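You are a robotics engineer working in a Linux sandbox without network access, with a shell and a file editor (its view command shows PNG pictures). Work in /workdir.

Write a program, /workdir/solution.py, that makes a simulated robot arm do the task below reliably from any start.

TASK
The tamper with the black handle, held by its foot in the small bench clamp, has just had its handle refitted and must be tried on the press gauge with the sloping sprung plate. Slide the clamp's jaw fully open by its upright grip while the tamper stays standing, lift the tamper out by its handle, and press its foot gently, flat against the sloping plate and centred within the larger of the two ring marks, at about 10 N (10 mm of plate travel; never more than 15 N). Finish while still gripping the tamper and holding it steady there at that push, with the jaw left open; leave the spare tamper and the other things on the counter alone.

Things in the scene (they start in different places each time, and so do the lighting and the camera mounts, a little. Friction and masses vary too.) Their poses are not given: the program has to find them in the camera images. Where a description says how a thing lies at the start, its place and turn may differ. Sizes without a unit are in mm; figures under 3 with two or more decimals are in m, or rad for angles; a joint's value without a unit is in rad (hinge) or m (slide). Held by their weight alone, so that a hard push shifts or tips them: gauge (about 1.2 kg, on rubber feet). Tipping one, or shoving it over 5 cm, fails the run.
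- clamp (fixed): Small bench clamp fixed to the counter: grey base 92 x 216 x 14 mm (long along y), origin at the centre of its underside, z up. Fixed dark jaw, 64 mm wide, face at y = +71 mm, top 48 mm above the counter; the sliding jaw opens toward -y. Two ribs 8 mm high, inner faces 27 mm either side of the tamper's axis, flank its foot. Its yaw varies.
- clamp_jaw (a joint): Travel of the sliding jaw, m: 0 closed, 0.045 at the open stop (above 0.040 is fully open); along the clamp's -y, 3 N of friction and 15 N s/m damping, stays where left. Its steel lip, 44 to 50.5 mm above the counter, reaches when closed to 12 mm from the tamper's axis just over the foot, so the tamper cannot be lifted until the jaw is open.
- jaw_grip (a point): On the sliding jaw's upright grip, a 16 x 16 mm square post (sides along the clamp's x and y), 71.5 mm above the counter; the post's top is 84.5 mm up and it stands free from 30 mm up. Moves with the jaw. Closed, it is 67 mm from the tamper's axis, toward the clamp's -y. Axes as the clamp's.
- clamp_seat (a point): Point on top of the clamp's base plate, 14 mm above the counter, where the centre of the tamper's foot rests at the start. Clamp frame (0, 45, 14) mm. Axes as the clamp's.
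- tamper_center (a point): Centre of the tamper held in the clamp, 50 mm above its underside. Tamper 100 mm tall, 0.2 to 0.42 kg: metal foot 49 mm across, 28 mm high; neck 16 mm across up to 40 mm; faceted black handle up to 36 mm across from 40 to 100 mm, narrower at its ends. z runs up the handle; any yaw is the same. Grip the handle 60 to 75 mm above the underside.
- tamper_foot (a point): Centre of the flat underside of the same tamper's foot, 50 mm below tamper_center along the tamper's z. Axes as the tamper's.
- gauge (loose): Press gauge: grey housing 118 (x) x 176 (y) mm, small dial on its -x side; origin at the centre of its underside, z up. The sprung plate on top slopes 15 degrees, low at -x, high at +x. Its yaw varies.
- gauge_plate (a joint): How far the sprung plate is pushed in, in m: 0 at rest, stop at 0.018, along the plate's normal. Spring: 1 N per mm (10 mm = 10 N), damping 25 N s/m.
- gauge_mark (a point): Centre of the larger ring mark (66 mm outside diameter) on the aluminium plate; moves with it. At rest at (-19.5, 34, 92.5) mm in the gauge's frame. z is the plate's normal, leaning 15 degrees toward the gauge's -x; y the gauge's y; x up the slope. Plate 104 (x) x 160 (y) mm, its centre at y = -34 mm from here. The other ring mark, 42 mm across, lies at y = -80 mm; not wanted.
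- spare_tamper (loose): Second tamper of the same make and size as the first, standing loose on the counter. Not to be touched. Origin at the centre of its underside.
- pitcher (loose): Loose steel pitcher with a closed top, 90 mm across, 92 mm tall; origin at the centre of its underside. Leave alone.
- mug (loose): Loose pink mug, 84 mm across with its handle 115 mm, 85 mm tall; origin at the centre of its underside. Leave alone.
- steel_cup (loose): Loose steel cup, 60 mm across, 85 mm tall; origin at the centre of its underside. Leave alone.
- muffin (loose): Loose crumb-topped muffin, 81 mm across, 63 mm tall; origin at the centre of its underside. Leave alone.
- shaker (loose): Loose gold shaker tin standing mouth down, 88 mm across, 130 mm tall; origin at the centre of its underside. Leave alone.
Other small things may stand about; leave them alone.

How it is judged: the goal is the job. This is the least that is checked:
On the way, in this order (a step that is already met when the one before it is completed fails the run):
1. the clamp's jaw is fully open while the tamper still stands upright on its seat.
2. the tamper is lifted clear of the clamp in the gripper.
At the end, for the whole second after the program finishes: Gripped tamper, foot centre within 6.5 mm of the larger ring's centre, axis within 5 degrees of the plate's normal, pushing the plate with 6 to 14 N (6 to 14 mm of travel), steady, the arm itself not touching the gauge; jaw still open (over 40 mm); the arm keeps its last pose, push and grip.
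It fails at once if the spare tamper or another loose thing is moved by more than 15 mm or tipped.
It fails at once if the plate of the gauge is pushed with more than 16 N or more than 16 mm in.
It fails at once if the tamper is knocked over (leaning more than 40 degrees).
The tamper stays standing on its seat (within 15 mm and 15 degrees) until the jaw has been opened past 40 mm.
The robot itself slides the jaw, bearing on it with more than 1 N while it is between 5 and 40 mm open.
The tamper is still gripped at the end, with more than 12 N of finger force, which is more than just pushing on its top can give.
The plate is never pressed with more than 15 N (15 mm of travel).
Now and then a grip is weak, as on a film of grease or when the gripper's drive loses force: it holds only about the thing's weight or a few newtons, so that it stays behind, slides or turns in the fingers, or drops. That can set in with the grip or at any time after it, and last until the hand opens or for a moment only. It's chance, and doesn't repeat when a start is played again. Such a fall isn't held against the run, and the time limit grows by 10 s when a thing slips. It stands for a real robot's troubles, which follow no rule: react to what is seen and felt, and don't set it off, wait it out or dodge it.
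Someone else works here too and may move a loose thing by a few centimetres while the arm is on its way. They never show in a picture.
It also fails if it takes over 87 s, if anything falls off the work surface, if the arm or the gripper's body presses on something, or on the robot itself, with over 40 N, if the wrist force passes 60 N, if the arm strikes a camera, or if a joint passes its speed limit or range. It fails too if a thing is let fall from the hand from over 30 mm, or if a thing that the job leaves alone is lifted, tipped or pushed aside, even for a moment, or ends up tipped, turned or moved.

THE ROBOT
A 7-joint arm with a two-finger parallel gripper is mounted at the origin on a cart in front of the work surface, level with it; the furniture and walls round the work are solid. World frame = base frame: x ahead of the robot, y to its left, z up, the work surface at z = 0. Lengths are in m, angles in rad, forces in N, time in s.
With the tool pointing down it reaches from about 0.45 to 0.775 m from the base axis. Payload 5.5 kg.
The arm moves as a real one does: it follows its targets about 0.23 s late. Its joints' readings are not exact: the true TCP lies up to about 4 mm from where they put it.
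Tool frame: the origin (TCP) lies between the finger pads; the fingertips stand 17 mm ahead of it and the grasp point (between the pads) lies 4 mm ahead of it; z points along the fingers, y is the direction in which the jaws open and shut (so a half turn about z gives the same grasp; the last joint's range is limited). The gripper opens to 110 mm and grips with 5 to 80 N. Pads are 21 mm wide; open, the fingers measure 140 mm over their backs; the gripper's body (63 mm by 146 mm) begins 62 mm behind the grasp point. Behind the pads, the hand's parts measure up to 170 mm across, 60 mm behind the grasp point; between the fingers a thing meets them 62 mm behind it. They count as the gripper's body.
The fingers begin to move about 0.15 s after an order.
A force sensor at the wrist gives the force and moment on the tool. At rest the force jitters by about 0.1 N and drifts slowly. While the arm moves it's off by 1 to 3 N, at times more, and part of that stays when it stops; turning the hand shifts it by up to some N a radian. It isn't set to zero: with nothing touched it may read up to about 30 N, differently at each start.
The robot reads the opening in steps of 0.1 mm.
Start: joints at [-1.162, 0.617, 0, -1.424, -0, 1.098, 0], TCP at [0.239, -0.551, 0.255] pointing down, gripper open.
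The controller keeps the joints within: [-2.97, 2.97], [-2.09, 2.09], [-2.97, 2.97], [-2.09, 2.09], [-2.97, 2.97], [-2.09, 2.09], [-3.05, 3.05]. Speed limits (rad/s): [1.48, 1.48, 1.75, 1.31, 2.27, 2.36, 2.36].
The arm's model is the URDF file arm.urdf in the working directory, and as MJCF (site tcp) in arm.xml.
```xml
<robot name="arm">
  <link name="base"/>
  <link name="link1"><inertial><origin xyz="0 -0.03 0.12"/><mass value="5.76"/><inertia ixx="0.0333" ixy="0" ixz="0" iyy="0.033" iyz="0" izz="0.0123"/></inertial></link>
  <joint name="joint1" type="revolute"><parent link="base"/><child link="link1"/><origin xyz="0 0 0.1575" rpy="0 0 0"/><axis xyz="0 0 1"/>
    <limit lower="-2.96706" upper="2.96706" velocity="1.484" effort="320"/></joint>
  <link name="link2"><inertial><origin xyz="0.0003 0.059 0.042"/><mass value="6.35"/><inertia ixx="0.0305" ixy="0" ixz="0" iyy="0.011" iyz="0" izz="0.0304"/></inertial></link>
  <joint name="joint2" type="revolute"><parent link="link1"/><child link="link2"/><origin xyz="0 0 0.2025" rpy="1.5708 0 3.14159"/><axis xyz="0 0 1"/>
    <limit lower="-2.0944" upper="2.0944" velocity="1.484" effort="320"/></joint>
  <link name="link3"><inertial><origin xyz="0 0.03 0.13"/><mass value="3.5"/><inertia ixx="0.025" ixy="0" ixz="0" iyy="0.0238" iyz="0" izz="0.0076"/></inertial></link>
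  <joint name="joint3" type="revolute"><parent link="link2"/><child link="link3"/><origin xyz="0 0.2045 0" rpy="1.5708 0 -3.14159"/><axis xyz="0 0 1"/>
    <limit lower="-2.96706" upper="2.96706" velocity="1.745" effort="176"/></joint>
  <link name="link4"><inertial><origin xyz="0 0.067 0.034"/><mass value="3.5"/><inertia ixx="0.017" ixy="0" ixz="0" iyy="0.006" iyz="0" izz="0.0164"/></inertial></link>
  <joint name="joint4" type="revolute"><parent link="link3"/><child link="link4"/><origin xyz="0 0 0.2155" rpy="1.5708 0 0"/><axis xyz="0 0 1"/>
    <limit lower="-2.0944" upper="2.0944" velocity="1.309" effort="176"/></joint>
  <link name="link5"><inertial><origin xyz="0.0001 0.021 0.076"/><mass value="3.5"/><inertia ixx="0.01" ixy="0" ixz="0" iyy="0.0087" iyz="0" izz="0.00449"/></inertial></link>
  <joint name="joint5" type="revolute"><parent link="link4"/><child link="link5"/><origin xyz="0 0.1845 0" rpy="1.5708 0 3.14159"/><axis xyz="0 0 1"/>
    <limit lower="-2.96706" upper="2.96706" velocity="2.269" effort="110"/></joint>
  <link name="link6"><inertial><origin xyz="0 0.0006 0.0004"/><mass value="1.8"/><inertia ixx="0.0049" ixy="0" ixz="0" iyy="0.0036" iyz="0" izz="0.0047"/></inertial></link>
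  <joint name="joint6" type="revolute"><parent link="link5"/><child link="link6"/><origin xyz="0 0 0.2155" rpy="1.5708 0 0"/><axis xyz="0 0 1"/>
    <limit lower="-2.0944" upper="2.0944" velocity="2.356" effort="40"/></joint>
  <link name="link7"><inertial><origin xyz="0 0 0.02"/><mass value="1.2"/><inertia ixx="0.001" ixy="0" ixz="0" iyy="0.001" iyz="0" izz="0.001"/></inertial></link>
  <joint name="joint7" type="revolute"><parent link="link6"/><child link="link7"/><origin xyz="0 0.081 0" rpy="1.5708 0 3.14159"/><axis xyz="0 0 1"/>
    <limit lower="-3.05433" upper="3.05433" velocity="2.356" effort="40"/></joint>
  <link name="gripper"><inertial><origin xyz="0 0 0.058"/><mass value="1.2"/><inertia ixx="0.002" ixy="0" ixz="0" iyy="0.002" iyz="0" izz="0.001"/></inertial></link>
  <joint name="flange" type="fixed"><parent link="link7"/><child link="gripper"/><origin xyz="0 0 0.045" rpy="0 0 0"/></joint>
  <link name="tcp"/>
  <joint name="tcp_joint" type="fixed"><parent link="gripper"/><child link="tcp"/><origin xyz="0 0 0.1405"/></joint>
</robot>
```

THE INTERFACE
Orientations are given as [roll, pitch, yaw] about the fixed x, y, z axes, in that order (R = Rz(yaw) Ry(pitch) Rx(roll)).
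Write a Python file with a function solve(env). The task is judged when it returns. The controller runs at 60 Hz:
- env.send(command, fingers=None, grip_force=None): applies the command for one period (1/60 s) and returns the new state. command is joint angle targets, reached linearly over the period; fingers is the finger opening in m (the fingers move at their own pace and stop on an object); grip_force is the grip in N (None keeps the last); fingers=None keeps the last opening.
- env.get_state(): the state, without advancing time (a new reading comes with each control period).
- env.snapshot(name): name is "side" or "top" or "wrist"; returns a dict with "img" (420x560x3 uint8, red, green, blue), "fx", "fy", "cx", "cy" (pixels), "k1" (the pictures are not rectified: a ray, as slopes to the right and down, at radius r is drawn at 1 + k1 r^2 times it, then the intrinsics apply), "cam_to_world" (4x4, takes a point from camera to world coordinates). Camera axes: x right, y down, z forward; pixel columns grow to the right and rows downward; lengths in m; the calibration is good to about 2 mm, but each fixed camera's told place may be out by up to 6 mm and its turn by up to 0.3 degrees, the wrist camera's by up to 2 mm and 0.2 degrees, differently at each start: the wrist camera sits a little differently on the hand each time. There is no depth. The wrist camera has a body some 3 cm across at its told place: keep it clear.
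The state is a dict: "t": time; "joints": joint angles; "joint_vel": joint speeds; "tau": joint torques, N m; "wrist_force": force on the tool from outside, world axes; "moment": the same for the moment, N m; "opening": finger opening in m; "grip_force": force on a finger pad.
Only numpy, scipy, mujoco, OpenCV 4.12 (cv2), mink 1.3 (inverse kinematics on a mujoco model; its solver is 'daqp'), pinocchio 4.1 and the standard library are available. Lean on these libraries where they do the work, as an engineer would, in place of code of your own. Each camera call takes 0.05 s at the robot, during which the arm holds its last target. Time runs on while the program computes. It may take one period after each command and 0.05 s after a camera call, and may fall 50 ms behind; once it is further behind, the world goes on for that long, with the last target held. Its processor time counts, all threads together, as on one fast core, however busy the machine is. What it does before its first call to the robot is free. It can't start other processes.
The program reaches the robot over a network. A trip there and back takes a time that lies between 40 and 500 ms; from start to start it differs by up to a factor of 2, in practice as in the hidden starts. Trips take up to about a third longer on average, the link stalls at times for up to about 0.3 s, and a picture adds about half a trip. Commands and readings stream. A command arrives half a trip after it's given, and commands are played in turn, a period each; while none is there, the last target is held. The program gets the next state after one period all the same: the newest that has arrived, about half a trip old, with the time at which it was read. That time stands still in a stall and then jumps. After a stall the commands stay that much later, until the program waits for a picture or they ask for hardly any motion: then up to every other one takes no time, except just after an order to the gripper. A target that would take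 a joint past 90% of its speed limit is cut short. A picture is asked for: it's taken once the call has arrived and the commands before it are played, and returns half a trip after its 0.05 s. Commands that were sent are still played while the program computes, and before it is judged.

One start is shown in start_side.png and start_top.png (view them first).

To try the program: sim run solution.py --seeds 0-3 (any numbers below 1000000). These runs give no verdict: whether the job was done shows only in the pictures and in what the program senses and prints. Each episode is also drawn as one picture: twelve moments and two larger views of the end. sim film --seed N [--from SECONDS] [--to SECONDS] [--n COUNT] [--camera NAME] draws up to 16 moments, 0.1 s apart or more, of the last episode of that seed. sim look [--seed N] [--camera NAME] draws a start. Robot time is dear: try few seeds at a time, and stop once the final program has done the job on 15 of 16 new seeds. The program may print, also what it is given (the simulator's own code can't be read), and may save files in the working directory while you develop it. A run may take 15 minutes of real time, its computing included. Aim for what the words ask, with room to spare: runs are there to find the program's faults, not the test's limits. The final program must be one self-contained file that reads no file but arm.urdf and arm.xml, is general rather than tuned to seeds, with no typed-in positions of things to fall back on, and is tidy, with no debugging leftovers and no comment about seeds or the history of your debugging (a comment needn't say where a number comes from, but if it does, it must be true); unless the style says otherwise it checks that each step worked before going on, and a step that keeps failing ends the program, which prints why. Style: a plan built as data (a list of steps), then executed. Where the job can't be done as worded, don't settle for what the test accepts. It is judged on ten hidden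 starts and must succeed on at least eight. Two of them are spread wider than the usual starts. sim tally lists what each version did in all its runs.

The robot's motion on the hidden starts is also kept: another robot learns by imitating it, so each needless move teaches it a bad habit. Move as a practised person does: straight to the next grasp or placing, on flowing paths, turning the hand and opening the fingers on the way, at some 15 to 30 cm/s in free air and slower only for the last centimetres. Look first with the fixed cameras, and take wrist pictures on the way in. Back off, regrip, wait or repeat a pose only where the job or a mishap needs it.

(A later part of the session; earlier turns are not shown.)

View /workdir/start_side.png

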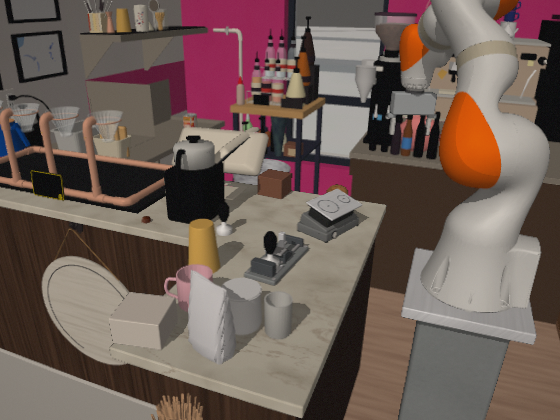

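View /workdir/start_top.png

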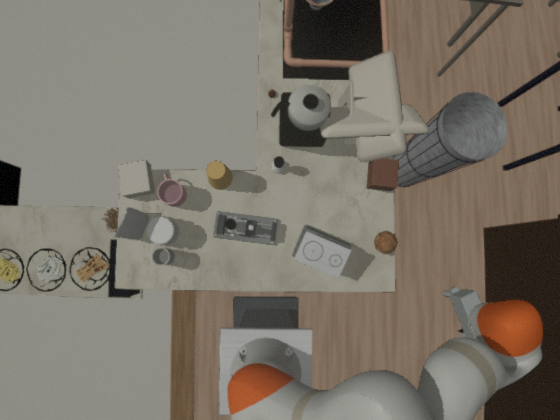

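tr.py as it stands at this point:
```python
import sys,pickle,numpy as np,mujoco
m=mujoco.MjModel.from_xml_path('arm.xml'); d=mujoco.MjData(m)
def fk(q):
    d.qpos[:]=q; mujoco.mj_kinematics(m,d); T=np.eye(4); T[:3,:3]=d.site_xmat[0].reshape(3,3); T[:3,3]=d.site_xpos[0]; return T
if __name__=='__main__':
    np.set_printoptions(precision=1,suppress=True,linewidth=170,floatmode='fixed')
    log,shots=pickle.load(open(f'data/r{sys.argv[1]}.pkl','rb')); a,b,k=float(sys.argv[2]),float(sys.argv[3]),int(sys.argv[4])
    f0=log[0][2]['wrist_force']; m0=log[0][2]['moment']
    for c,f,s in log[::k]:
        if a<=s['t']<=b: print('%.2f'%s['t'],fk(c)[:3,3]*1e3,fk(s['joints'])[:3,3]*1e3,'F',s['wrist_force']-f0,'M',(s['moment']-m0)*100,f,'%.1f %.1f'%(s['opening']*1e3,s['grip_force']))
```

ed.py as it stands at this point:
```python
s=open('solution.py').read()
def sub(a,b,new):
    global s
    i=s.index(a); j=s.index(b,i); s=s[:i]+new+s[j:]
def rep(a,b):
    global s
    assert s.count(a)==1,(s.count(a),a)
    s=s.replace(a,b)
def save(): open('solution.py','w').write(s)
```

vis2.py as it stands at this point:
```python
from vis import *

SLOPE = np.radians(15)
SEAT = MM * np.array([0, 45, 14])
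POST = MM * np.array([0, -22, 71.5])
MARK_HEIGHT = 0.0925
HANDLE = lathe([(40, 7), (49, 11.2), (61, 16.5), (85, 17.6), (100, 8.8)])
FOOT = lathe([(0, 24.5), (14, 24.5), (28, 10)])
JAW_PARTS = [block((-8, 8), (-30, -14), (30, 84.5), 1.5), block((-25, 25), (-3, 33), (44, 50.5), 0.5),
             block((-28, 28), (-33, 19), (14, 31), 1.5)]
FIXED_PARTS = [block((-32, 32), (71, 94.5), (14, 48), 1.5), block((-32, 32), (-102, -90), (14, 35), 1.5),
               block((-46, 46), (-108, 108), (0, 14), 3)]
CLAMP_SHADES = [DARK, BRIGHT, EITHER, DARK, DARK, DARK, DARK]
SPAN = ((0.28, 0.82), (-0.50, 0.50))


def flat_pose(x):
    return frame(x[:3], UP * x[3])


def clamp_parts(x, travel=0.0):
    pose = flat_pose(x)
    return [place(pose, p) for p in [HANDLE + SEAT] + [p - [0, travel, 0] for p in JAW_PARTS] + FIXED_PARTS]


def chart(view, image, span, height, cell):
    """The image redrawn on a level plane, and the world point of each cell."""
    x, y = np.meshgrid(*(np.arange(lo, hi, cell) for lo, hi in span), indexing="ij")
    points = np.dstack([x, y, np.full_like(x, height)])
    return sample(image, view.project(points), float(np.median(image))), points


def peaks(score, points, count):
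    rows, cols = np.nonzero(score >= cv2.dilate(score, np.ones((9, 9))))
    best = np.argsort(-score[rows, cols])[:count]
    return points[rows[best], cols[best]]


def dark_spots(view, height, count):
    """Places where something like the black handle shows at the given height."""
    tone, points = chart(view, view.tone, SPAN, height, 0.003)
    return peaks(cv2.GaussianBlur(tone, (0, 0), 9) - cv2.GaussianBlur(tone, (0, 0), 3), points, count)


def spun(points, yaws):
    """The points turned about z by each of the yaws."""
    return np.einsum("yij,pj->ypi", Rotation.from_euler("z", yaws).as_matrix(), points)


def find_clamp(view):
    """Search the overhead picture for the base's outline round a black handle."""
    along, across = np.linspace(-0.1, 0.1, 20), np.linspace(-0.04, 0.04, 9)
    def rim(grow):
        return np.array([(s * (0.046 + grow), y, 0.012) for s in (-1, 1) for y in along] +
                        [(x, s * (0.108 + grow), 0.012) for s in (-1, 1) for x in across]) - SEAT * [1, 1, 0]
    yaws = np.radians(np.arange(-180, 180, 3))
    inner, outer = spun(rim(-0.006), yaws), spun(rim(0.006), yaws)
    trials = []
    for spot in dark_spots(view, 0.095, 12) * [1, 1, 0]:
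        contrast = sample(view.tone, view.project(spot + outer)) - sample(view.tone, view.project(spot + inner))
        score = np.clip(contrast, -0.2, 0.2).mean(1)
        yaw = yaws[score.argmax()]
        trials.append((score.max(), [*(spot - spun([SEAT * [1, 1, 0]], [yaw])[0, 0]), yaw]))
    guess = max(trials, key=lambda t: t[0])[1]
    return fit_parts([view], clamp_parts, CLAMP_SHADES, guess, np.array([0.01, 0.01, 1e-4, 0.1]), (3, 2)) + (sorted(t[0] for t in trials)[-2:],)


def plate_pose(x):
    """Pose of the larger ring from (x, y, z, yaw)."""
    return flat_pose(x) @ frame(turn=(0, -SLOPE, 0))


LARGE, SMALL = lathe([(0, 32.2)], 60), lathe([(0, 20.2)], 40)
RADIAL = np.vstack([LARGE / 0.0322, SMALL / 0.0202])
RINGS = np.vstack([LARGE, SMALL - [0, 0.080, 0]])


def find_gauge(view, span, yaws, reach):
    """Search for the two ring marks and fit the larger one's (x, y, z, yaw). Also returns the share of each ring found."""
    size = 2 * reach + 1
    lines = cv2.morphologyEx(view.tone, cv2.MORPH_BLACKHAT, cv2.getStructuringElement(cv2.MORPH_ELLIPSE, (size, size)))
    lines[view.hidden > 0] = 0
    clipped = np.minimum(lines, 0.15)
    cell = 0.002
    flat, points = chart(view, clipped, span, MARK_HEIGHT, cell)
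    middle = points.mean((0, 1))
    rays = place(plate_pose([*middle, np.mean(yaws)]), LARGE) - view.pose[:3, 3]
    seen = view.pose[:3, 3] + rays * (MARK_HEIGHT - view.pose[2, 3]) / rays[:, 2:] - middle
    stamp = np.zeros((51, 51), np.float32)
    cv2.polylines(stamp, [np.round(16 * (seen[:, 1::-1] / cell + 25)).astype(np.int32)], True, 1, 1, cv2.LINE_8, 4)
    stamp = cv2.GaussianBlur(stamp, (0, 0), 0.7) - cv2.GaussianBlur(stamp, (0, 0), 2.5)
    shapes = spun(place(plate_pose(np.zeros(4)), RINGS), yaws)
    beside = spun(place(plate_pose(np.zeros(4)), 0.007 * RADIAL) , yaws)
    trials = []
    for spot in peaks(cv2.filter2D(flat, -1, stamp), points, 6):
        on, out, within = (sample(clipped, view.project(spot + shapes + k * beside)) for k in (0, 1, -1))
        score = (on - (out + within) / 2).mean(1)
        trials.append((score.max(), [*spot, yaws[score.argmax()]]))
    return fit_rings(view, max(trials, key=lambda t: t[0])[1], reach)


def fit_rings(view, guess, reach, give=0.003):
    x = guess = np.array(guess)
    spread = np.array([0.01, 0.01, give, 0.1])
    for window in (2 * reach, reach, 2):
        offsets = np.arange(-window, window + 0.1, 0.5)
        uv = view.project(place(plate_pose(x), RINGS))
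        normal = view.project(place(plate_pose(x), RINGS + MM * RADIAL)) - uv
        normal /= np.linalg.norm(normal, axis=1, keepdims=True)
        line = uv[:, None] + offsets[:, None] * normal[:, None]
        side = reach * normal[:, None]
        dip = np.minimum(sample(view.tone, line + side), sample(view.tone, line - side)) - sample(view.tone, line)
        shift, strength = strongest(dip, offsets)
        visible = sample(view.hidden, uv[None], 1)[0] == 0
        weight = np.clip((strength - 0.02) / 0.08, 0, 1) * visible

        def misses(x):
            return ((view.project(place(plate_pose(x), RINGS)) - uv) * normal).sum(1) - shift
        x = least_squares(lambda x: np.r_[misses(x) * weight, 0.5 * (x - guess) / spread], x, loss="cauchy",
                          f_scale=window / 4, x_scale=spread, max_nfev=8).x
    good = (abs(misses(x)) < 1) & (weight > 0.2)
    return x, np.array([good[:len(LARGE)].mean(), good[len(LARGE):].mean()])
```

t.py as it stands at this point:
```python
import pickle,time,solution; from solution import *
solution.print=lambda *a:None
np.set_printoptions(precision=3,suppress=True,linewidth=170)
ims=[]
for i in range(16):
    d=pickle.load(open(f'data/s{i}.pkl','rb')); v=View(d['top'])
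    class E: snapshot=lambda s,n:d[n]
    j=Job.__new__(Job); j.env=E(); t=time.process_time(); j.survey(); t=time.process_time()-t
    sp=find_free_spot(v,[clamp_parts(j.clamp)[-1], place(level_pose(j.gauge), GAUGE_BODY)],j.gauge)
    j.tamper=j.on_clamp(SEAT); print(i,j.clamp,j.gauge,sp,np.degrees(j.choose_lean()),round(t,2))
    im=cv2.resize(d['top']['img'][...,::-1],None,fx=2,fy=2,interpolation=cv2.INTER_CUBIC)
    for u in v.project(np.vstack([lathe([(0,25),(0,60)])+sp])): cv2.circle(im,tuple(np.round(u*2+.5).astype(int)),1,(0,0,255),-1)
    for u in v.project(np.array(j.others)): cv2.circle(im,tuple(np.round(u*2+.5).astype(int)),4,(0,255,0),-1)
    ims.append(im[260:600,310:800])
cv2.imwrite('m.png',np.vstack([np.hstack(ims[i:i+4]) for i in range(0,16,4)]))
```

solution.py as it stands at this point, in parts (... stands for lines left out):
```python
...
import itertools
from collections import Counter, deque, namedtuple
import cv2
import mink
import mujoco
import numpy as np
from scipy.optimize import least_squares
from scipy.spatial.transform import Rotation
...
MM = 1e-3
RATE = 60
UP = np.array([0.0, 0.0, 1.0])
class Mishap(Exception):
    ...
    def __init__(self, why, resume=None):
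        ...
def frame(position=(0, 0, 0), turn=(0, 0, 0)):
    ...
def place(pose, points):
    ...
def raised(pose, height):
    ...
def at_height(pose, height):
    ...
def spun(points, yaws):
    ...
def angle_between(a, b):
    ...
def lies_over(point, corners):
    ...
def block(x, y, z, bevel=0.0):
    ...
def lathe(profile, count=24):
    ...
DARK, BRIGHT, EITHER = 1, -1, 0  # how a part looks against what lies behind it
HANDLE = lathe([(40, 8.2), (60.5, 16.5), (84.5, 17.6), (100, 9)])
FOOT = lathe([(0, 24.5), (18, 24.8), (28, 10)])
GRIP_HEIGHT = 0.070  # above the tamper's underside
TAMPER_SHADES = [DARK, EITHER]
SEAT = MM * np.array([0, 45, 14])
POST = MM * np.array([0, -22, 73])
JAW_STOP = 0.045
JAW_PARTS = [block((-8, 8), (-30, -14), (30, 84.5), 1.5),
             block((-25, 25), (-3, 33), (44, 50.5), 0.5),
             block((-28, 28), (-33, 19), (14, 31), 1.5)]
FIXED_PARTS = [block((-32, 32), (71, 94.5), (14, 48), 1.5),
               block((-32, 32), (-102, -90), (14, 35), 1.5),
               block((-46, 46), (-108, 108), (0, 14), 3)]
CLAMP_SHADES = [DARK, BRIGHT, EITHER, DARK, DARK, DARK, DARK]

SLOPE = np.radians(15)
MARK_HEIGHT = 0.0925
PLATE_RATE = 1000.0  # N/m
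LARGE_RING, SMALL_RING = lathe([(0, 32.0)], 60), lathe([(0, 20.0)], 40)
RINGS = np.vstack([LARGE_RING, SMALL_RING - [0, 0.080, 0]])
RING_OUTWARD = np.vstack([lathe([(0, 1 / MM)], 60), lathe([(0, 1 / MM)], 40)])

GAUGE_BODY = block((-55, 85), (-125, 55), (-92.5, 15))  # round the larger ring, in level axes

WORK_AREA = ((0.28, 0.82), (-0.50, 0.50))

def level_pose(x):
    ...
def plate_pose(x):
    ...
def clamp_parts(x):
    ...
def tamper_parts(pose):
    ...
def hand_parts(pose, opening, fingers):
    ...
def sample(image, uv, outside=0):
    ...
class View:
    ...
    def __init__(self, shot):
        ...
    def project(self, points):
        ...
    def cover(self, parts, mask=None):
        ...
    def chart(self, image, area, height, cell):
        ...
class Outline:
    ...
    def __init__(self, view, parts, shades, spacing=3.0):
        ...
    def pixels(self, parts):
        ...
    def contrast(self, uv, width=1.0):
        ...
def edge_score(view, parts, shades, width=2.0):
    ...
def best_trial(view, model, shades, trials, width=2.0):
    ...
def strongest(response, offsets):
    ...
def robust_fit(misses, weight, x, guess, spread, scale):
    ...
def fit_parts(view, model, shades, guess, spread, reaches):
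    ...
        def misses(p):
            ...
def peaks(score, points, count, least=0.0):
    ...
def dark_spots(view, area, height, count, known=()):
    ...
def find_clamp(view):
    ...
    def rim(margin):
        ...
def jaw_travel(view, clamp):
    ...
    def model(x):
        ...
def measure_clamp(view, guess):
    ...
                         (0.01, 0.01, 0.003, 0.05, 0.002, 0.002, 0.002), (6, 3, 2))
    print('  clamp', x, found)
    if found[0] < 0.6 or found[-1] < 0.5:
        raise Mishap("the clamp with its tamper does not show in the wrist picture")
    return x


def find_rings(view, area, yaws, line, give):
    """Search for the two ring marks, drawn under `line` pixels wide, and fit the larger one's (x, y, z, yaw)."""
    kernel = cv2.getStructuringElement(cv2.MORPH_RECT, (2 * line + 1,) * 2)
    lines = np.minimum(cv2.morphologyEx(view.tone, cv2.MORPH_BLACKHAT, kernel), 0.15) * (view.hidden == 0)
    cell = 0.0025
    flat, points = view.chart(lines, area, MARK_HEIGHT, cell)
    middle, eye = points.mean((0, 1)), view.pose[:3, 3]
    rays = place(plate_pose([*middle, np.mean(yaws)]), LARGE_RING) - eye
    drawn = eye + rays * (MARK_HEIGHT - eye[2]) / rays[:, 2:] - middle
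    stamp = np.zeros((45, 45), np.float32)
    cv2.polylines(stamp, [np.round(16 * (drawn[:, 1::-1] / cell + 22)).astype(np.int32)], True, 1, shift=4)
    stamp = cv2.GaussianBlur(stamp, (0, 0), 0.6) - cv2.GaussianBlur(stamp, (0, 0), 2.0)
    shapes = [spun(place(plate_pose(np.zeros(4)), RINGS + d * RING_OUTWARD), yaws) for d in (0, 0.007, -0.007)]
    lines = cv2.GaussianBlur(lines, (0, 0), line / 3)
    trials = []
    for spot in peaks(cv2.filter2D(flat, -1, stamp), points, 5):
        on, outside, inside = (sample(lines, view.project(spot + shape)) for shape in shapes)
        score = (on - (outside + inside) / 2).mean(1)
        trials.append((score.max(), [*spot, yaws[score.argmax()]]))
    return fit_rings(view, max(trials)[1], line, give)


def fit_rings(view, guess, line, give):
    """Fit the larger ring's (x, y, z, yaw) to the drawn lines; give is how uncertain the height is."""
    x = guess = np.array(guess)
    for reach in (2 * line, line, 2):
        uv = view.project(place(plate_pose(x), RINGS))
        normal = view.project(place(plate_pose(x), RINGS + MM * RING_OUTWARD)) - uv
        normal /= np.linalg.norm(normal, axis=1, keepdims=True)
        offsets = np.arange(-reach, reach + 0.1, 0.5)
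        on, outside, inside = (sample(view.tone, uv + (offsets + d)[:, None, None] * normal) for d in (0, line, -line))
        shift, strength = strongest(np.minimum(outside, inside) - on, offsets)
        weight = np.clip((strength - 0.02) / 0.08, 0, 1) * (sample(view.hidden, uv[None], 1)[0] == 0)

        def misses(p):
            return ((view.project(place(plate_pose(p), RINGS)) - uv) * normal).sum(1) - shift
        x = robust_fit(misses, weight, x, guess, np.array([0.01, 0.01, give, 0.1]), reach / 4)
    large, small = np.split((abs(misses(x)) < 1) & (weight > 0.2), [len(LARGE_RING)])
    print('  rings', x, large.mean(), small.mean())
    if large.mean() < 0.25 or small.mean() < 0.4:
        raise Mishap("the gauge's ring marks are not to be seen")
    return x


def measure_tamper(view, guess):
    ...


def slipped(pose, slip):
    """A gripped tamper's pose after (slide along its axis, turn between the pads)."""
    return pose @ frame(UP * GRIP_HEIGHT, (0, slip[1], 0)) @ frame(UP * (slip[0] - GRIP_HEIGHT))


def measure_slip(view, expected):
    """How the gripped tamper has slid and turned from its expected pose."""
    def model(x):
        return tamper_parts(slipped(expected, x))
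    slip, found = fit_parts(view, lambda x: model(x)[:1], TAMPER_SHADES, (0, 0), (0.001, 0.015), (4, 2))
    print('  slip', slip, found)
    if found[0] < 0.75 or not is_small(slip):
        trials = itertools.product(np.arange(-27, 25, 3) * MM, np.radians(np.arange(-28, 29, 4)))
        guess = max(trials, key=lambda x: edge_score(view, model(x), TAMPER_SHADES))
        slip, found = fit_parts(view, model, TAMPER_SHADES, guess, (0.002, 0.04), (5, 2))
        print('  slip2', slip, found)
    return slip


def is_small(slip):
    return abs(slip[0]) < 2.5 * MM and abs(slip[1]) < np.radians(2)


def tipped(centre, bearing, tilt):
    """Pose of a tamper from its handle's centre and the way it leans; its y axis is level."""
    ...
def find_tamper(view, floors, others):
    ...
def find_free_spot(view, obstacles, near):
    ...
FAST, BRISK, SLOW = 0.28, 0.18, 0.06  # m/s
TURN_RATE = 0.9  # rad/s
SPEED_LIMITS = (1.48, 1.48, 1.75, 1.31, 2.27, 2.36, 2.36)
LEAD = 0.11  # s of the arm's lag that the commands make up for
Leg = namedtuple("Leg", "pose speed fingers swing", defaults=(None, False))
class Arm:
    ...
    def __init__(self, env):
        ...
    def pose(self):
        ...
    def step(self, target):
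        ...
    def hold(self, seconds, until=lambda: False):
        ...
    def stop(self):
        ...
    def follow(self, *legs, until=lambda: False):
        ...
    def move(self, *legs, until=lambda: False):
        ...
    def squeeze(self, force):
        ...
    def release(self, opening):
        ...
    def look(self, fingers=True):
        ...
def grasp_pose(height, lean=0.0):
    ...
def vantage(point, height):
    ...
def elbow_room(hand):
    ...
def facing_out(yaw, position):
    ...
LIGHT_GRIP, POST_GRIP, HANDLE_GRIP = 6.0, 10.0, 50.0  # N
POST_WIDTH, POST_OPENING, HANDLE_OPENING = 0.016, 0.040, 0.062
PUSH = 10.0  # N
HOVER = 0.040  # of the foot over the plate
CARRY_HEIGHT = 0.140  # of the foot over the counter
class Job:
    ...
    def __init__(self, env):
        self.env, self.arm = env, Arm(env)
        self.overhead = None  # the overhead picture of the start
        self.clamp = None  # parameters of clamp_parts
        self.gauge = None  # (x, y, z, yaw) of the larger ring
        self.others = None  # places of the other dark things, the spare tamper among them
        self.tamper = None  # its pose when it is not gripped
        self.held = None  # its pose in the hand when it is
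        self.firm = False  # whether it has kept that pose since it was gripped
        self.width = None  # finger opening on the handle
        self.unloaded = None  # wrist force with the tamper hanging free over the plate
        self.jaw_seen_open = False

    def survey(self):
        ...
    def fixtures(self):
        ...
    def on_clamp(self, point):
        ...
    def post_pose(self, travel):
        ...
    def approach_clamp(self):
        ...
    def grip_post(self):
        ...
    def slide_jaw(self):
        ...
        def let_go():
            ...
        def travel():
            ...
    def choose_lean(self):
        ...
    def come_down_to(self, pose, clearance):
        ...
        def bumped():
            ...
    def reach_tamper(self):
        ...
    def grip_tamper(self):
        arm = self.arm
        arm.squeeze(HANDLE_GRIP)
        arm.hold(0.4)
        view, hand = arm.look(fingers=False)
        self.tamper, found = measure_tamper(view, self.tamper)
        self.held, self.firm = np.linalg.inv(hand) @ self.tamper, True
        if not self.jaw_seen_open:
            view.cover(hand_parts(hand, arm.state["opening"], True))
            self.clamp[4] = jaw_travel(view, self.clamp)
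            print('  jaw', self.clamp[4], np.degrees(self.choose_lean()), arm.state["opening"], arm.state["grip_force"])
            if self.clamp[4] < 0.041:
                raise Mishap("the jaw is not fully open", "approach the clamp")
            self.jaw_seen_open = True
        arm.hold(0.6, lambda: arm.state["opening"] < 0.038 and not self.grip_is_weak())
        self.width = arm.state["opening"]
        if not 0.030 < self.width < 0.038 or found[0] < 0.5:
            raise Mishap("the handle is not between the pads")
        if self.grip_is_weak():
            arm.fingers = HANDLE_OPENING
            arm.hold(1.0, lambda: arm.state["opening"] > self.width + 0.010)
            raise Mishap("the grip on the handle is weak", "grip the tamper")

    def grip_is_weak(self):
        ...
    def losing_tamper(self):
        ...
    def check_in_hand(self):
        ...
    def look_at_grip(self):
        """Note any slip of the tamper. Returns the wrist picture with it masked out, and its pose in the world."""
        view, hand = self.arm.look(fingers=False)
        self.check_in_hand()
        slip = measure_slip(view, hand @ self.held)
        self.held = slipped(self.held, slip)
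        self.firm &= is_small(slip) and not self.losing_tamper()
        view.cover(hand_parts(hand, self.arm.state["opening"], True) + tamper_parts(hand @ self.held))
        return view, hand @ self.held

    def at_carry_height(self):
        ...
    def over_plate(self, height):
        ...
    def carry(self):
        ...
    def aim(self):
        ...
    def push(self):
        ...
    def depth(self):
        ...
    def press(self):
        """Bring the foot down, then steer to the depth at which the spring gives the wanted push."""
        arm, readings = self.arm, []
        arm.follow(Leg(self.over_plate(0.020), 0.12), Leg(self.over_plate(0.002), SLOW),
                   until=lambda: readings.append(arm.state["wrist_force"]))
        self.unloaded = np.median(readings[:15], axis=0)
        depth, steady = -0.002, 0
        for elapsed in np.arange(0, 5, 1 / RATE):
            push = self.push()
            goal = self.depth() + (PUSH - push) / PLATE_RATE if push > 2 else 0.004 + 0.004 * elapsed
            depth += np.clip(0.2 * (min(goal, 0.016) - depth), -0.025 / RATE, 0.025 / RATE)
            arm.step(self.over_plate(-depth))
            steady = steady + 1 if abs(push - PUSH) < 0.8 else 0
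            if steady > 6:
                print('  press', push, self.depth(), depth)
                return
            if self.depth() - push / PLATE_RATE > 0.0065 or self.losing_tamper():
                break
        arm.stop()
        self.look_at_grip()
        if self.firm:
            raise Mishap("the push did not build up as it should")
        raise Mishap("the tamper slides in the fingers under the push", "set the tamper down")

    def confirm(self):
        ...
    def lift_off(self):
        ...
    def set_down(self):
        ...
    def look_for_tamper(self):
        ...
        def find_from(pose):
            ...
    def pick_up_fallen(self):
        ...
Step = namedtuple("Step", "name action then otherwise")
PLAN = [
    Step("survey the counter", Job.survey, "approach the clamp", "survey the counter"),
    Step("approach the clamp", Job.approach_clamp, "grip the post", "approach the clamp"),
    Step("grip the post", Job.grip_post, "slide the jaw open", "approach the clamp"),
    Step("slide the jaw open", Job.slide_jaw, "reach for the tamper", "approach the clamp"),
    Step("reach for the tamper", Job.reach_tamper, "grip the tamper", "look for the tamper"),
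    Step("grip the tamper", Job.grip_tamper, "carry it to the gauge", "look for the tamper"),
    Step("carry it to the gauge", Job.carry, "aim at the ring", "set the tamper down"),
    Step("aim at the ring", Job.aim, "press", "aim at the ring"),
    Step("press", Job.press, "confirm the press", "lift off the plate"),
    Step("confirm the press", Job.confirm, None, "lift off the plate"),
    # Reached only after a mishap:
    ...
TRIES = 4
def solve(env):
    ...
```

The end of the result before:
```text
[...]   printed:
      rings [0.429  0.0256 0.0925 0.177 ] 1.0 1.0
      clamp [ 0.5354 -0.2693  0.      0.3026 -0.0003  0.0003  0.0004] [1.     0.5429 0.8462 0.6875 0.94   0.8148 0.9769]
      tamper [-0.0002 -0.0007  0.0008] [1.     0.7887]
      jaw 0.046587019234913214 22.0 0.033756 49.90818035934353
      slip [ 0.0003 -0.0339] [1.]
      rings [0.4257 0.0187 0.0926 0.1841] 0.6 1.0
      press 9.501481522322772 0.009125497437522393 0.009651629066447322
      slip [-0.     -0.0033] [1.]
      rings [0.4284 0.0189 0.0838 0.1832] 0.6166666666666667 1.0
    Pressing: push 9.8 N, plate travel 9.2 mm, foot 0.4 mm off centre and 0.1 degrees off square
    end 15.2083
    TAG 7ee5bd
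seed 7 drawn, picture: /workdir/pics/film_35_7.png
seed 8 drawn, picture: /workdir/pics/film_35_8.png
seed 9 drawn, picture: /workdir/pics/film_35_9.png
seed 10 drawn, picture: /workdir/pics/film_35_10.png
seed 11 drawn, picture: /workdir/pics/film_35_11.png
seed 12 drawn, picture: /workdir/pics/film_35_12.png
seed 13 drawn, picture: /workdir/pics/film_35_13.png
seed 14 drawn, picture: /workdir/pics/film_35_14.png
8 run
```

```bash
cd /workdir; python tr.py 7 10.6 15.2 12; cat > an.py <<'E'
import pickle,sys,solution as S; from solution import *; from tr import fk
np.set_printoptions(precision=2,suppress=True,linewidth=170)
S.print=lambda *a:None
for sd in map(int,sys.argv[1:]):
    log,shots=pickle.load(open(f'data/r{sd}.pkl','rb'))
    mount=np.linalg.inv(fk(log[0][2]['joints']))@shots[0][1]['cam_to_world']
    def look(i,f):
        v=View(shots[i][1]); h=v.pose@np.linalg.inv(mount); v.cover(hand_parts(h,shots[i][2]['opening'],f)); return v,h
    j=Job.__new__(Job); top=View(shots[1][1]); j.clamp=measure_clamp(look(2,True)[0],find_clamp(top)); g=find_rings(top,WORK_AREA,np.radians(np.arange(-180,180,4)),2,1e-4)
    T0=j.on_clamp(SEAT+[*j.clamp[5:],0]); v,h=look(3,False); T,_=measure_tamper(v,T0); held=np.linalg.inv(h)@T
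    out=[]
    for i in (3,-2,-1):
        v,h=look(i,False); s=measure_slip(v,h@held); out+=[s[0]*1e3,np.degrees(s[1])]
    v.cover(tamper_parts(h@held)); c=(h@held)[:3,3]
    ring=plate_pose(fit_rings(v,[*c,g[3]],4,.004)); v,h=look(-1,True); v.cover(tamper_parts(h@held)[:1])
    x,f=fit_parts(v,lambda p:[place(ring@frame((*p,0)),FOOT)],[EITHER],place(np.linalg.inv(ring),c)[:2],(.004,.004),(4,3,2))
    print(sd,'gripfit',(np.linalg.inv(T0)@T)[:3,3]*1e3,'slip@grip,aim,end',np.array(out),'foot believed',place(np.linalg.inv(ring),c)*1e3,'seen',x*1e3,f)
E
python an.py 7 8 9 10 11 12 13 14
```

View /workdir/pics/film_35_14.png

```text
10.93 [545.2 143.0  87.6] [545.1 143.0  87.6] F [-0.6  0.2 -0.6] M [  1.2 -25.6  13.1] 0.0 34.5 8.0
11.13 [545.2 143.0  87.6] [545.1 143.0  87.6] F [-0.7  0.2 -0.7] M [ -0.1 -25.2  12.5] 0.0 34.5 8.0
11.35 [545.2 143.0  87.6] [545.1 143.0  87.6] F [-0.8  0.2 -0.7] M [ -0.9 -26.5  13.0] 0.0 34.5 8.0
11.37 [545.2 143.0  87.6] [545.1 143.0  87.6] F [-0.7  0.2 -0.7] M [  0.9 -25.5  12.4] 0.062 34.5 8.0
11.73 [545.2 143.0  87.6] [545.1 143.0  87.6] F [-0.7  0.2 -0.7] M [ -0.4 -24.4  11.1] 0.062 34.5 8.0
11.88 [545.2 143.0  87.6] [545.1 143.0  87.6] F [-0.7  0.3 -0.7] M [  0.7 -27.6  11.4] 0.062 34.5 8.0
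12.14 [545.2 143.0  87.6] [545.2 143.0  87.6] F [-0.5  0.3 -0.2] M [ -0.3 -27.7  11.5] 0.0 61.2 0.0
12.31 [545.2 143.0  87.6] [545.2 143.0  87.6] F [-0.3  0.3 -0.1] M [ -0.7 -27.2  10.4] 0.0 61.9 0.0
13.13 [545.2 143.0  87.6] [545.1 143.0  87.6] F [-0.4  0.2 -1.0] M [ -1.8 -29.0  12.0] 0.0 34.3 11.8
13.32 [545.2 143.0  87.6] [545.1 143.0  87.6] F [-0.5  0.1 -1.1] M [ -0.6 -29.8  10.1] 0.0 34.3 11.8
13.53 [545.2 143.0  87.6] [545.1 143.0  87.6] F [-0.4  0.2 -1.1] M [ -2.3 -29.9  11.5] 0.0 34.3 11.8
13.73 [545.2 143.0  87.6] [545.1 143.0  87.6] F [-0.5  0.1 -1.0] M [  0.3 -30.1  11.0] 0.062 34.3 11.8
13.95 [545.2 143.0  87.6] [545.1 143.0  87.6] F [-0.5  0.1 -1.1] M [ -0.0 -29.0  12.5] 0.062 34.3 11.8
14.14 [545.2 143.0  87.6] [545.2 143.0  87.6] F [-0.4  0.3 -0.1] M [  0.3 -28.1  11.4] 0.0 57.3 0.0
14.34 [545.2 143.0  87.6] [545.2 143.0  87.6] F [-0.4  0.2 -0.2] M [ -1.3 -26.9   9.6] 0.0 61.9 0.0
15.01 [545.2 143.0  87.6] [545.2 143.1  87.6] F [-0.4  0.3  0.2] M [  3.8 -26.9   9.1] 0.0 33.8 50.0
15.20 [545.2 143.0  92.6] [545.2 143.1  87.6] F [-0.4  0.4  0.2] M [  3.6 -25.9   7.7] 0.0 33.8 50.0
7 gripfit [0.88 0.19 0.54] slip@grip,aim,end [-0.11 -0.51 -0.19 -0.57 -0.1  -0.82] foot believed [-1.37  0.04 -1.09] seen [-1.29  0.1 ] [0.58]
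8 gripfit [1.65 0.15 2.16] slip@grip,aim,end [-0.05  0.09 -0.01 -0.13  0.15 -0.25] foot believed [-0.86  0.18  0.26] seen [-2.25 -0.65] [0.95]
9 gripfit [ 0.96 -0.9   1.28] slip@grip,aim,end [-0.05 -0.55 -0.01 -1.01 -0.09 -0.89] foot believed [-1.97 -0.33 -0.1 ] seen [-2.62 -0.44] [0.87]
10 gripfit [0.73 0.61 1.18] slip@grip,aim,end [-0.27  0.25  0.03 -0.12 -0.34  0.42] foot believed [-0.38  0.21 -0.42] seen [-0.81  0.  ] [0.18]
11 gripfit [ 1.1  -0.79  1.17] slip@grip,aim,end [-0.   -0.02  0.07 -0.02  0.08  0.1 ] foot believed [-0.37 -0.04 -0.8 ] seen [-0.96  0.12] [0.68]
12 gripfit [ 1.92 -0.05  1.51] slip@grip,aim,end [-0.14  0.24  0.13 -0.05  0.17 -0.13] foot believed [-0.56  0.18  0.04] seen [-1.73  0.11] [0.97]
13 gripfit [ 0.52 -0.71  0.79] slip@grip,aim,end [-0.12 -0.26 -0.18 -0.24 -0.29  0.05] foot believed [-0.77 -0.58 -0.83] seen [-0.55 -0.24] [0.23]
14 gripfit [-0.21 -0.73  0.8 ] slip@grip,aim,end [-0.07 -1.4   0.27 -1.94  0.16 -1.11] foot believed [-2.84  0.31  0.1 ] seen [-2.46 -0.08] [0.48]
```

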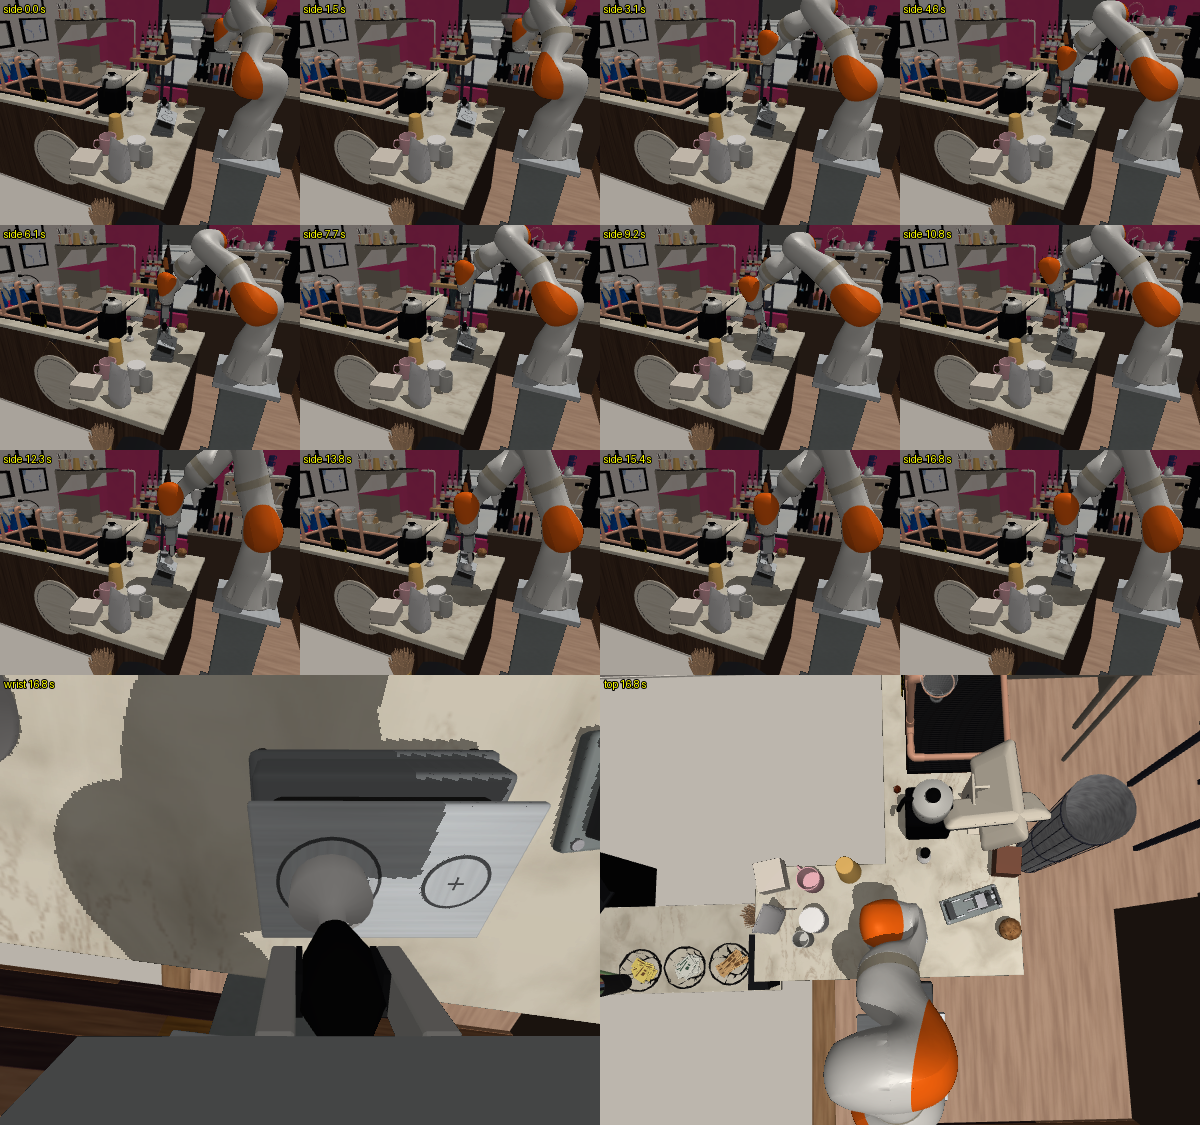

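```bash
cd /workdir; python - <<'E'
from ed import *
sub("def find_rings","def fit_rings",'''def find_rings(view, area, yaws, line, give):
    """Search for the two ring marks, drawn under `line` pixels wide, and fit the larger one's (x, y, z, yaw)."""
    kernel = cv2.getStructuringElement(cv2.MORPH_RECT, (2 * line + 1,) * 2)
    lines = np.minimum(cv2.morphologyEx(view.tone, cv2.MORPH_BLACKHAT, kernel), 0.15) * (view.hidden == 0)
    cell = 0.0025
    flat, points = view.chart(lines, area, MARK_HEIGHT, cell)
    lines = cv2.GaussianBlur(lines, (0, 0), line / 3)
    middle, eye, trials = points.mean((0, 1)), view.pose[:3, 3], []
    shapes = [spun(place(plate_pose(np.zeros(4)), RINGS + d * RING_OUTWARD), yaws) for d in (0, 0.007, -0.007)]
    for ring, centre in ((LARGE_RING, np.zeros(3)), (SMALL_RING, SMALL_RING_CENTRE)):
        rays = place(plate_pose([*middle, np.mean(yaws)]), ring) - eye
        drawn = eye + rays * (MARK_HEIGHT - eye[2]) / rays[:, 2:] - middle
        stamp = np.zeros((45, 45), np.float32)
        cv2.polylines(stamp, [np.round(16 * (drawn[:, 1::-1] / cell + 22)).astype(np.int32)], True, 1, shift=4)
        stamp = cv2.GaussianBlur(stamp, (0, 0), 0.6) - cv2.GaussianBlur(stamp, (0, 0), 2.0)
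        for spot in peaks(cv2.filter2D(flat, -1, stamp), points, 3):
            origins = spot - spun(centre[None], yaws)
            on, outside, inside = (sample(lines, view.project(origins + shape)) for shape in shapes)
            score = (on - (outside + inside) / 2).mean(1) - 0.003 * abs(yaws - np.mean(yaws))
            trials.append((score.max(), [*origins[score.argmax(), 0], yaws[score.argmax()]]))
    return fit_rings(view, max(trials)[1], line, give)


''')
rep("RINGS = np.vstack([LARGE_RING, SMALL_RING - [0, 0.080, 0]])","SMALL_RING_CENTRE = MM * np.array([0, -80, 0])\nRINGS = np.vstack([LARGE_RING, SMALL_RING + SMALL_RING_CENTRE])")
rep('''        weight = np.clip((strength - 0.02) / 0.08, 0, 1) * (sample(view.hidden, uv[None], 1)[0] == 0)
''','''        visible = sample(view.hidden, uv[None], 1)[0] == 0
        weight = np.clip((strength - 0.02) / 0.08, 0, 1) * visible
''')
sub("    large, small = np.split","        raise Mishap(\"the gauge's","""    found = np.sum((abs(misses(x)) < 1) & (weight > 0.2))
    print('  rings', x, found, visible.sum())
    if found < max(30, 0.65 * visible.sum()):
""")
rep("        slip = measure_slip(view, hand @ self.held)\n","        slip = measure_slip(view, hand @ self.held, self.no_slip)\n")
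sub("def measure_slip","def is_small",'''def fit_handle_slip(view, expected):
    """The small slip that best explains the handle's outline, and the share of the outline found."""
    slip, found = fit_parts(view, lambda x: tamper_parts(slipped(expected, x))[:1], TAMPER_SHADES,
                            (0, 0), (0.001, 0.015), (4, 2))
    return slip, found[0]


def measure_slip(view, expected, reference):
    """How the gripped tamper has slid and turned. reference is what fit_handle_slip gave when it was gripped."""
    slip, found = fit_handle_slip(view, expected)
    print('  slip', slip - reference[0], found, reference)
    if is_small(slip - reference[0]) and found > 0.7 * reference[1]:
        return slip - reference[0]

    def model(x):
        return tamper_parts(slipped(expected, x))
    trials = itertools.product(np.arange(-27, 25, 3) * MM, np.radians(np.arange(-28, 29, 4)))
    guess = max(trials, key=lambda x: edge_score(view, model(x), TAMPER_SHADES))
    print('  slip2', fit_parts(view, model, TAMPER_SHADES, guess, (0.002, 0.04), (5, 2)))
    return fit_parts(view, model, TAMPER_SHADES, guess, (0.002, 0.04), (5, 2))[0]


''')
rep("np.radians(2)\n","np.radians(2.5)\n")
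rep("        if not self.jaw_seen_open:","        self.no_slip = fit_handle_slip(view, self.tamper)\n        if not self.jaw_seen_open:")
rep("        self.width = None ","        self.no_slip = None  # the slip fit's reading at the moment of gripping\n        self.width = None ")
rep("0.004 + 0.004 * elapsed","0.002 + 0.005 * elapsed")
rep("TRIES = 4","TRIES = 5")
save()
E
cat > an2.py <<'E'
import pickle,sys,solution as S; from solution import *; from tr import fk
np.set_printoptions(precision=4,suppress=True,linewidth=170)
S.print=lambda *a:None
for i in range(16):
    d=pickle.load(open(f'data/s{i}.pkl','rb')); print(i,find_rings(View(d['top']),WORK_AREA,np.radians(np.arange(-180,180,4)),2,1e-4),end=' ')
print()
for sd in map(int,sys.argv[1:]):
    log,shots=pickle.load(open(f'data/r{sd}.pkl','rb')); S.print=lambda *a:None
    mount=np.linalg.inv(fk(log[0][2]['joints']))@shots[0][1]['cam_to_world']
    def look(i,f):
        v=View(shots[i][1]); h=v.pose@np.linalg.inv(mount); v.cover(hand_parts(h,shots[i][2]['opening'],f)); return v,h
    j=Job.__new__(Job); top=View(shots[1][1]); j.clamp=measure_clamp(look(2,True)[0],find_clamp(top)); g=find_rings(top,WORK_AREA,np.radians(np.arange(-180,180,4)),2,1e-4)
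    T0=j.on_clamp(SEAT+[*j.clamp[5:],0]); v,h=look(3,False); T,_=measure_tamper(v,T0); held=np.linalg.inv(h)@T; ref=fit_handle_slip(v,T)
    S.print=print; print(sd); v,h=look(-2,False); measure_slip(v,h@held,ref); v,h=look(-2,True); v.cover(tamper_parts(h@held))
    a=[(c-.11,c+.11) for c in g[:2]]; y=g[3]+np.radians(np.arange(-30,31,2)); x=find_rings(v,a,y,4,.003)
    v.cover([place(plate_pose(x),LARGE_RING*1.1)]); find_rings(v,a,y,4,.003)
E
python an2.py 9 13 14 8
```

```text
0 [ 0.3909 -0.1653  0.0925 -0.3027] 1 [ 0.4817  0.1845  0.0925 -0.1088] 2 [0.4555 0.1805 0.0925 0.0151] 3 [0.458  0.178  0.0925 0.2291] 4 [ 0.4701  0.167   0.0925 -0.2326] 5 [ 0.4001 -0.1904  0.0925  0.0048] 6 [ 0.4076 -0.2064  0.0925 -0.1351] 7 [ 0.6098 -0.1391  0.0925 -0.323 ] 8 [ 0.4631 -0.205   0.0925 -0.1034] 9 [0.4095 0.15   0.0925 0.1224] 10 [ 0.4279 -0.1798  0.0925  0.2687] 11 [ 0.4844 -0.1589  0.0925 -0.298 ] 12 [ 0.4175 -0.1545  0.0925 -0.2488] 13 [ 0.4359 -0.0939  0.0925  0.1954] 14 [0.429  0.0255 0.0925 0.1775] 15 [ 0.4529  0.1682  0.0925 -0.3802] 
9
  slip [ 0.     -0.0081] 1.0 (array([-0.    , -0.0096]), np.float64(1.0))
  rings [0.3793 0.1334 0.0932 0.1378] 55 55
  rings [ 0.4035  0.1283  0.085  -0.2021] 41 72
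Traceback (most recent call last):
  File "/workdir/an2.py", line 16, in <module>
    v.cover([place(plate_pose(x),LARGE_RING*1.1)]); find_rings(v,a,y,4,.003)
                                                    ~~~~~~~~~~^^^^^^^^^^^^^^
  File "/workdir/solution.py", line 346, in find_rings
    return fit_rings(view, max(trials)[1], line, give)
  File "/workdir/solution.py", line 368, in fit_rings
    raise Mishap("the gauge's ring marks are not to be seen")
solution.Mishap: the gauge's ring marks are not to be seen
```

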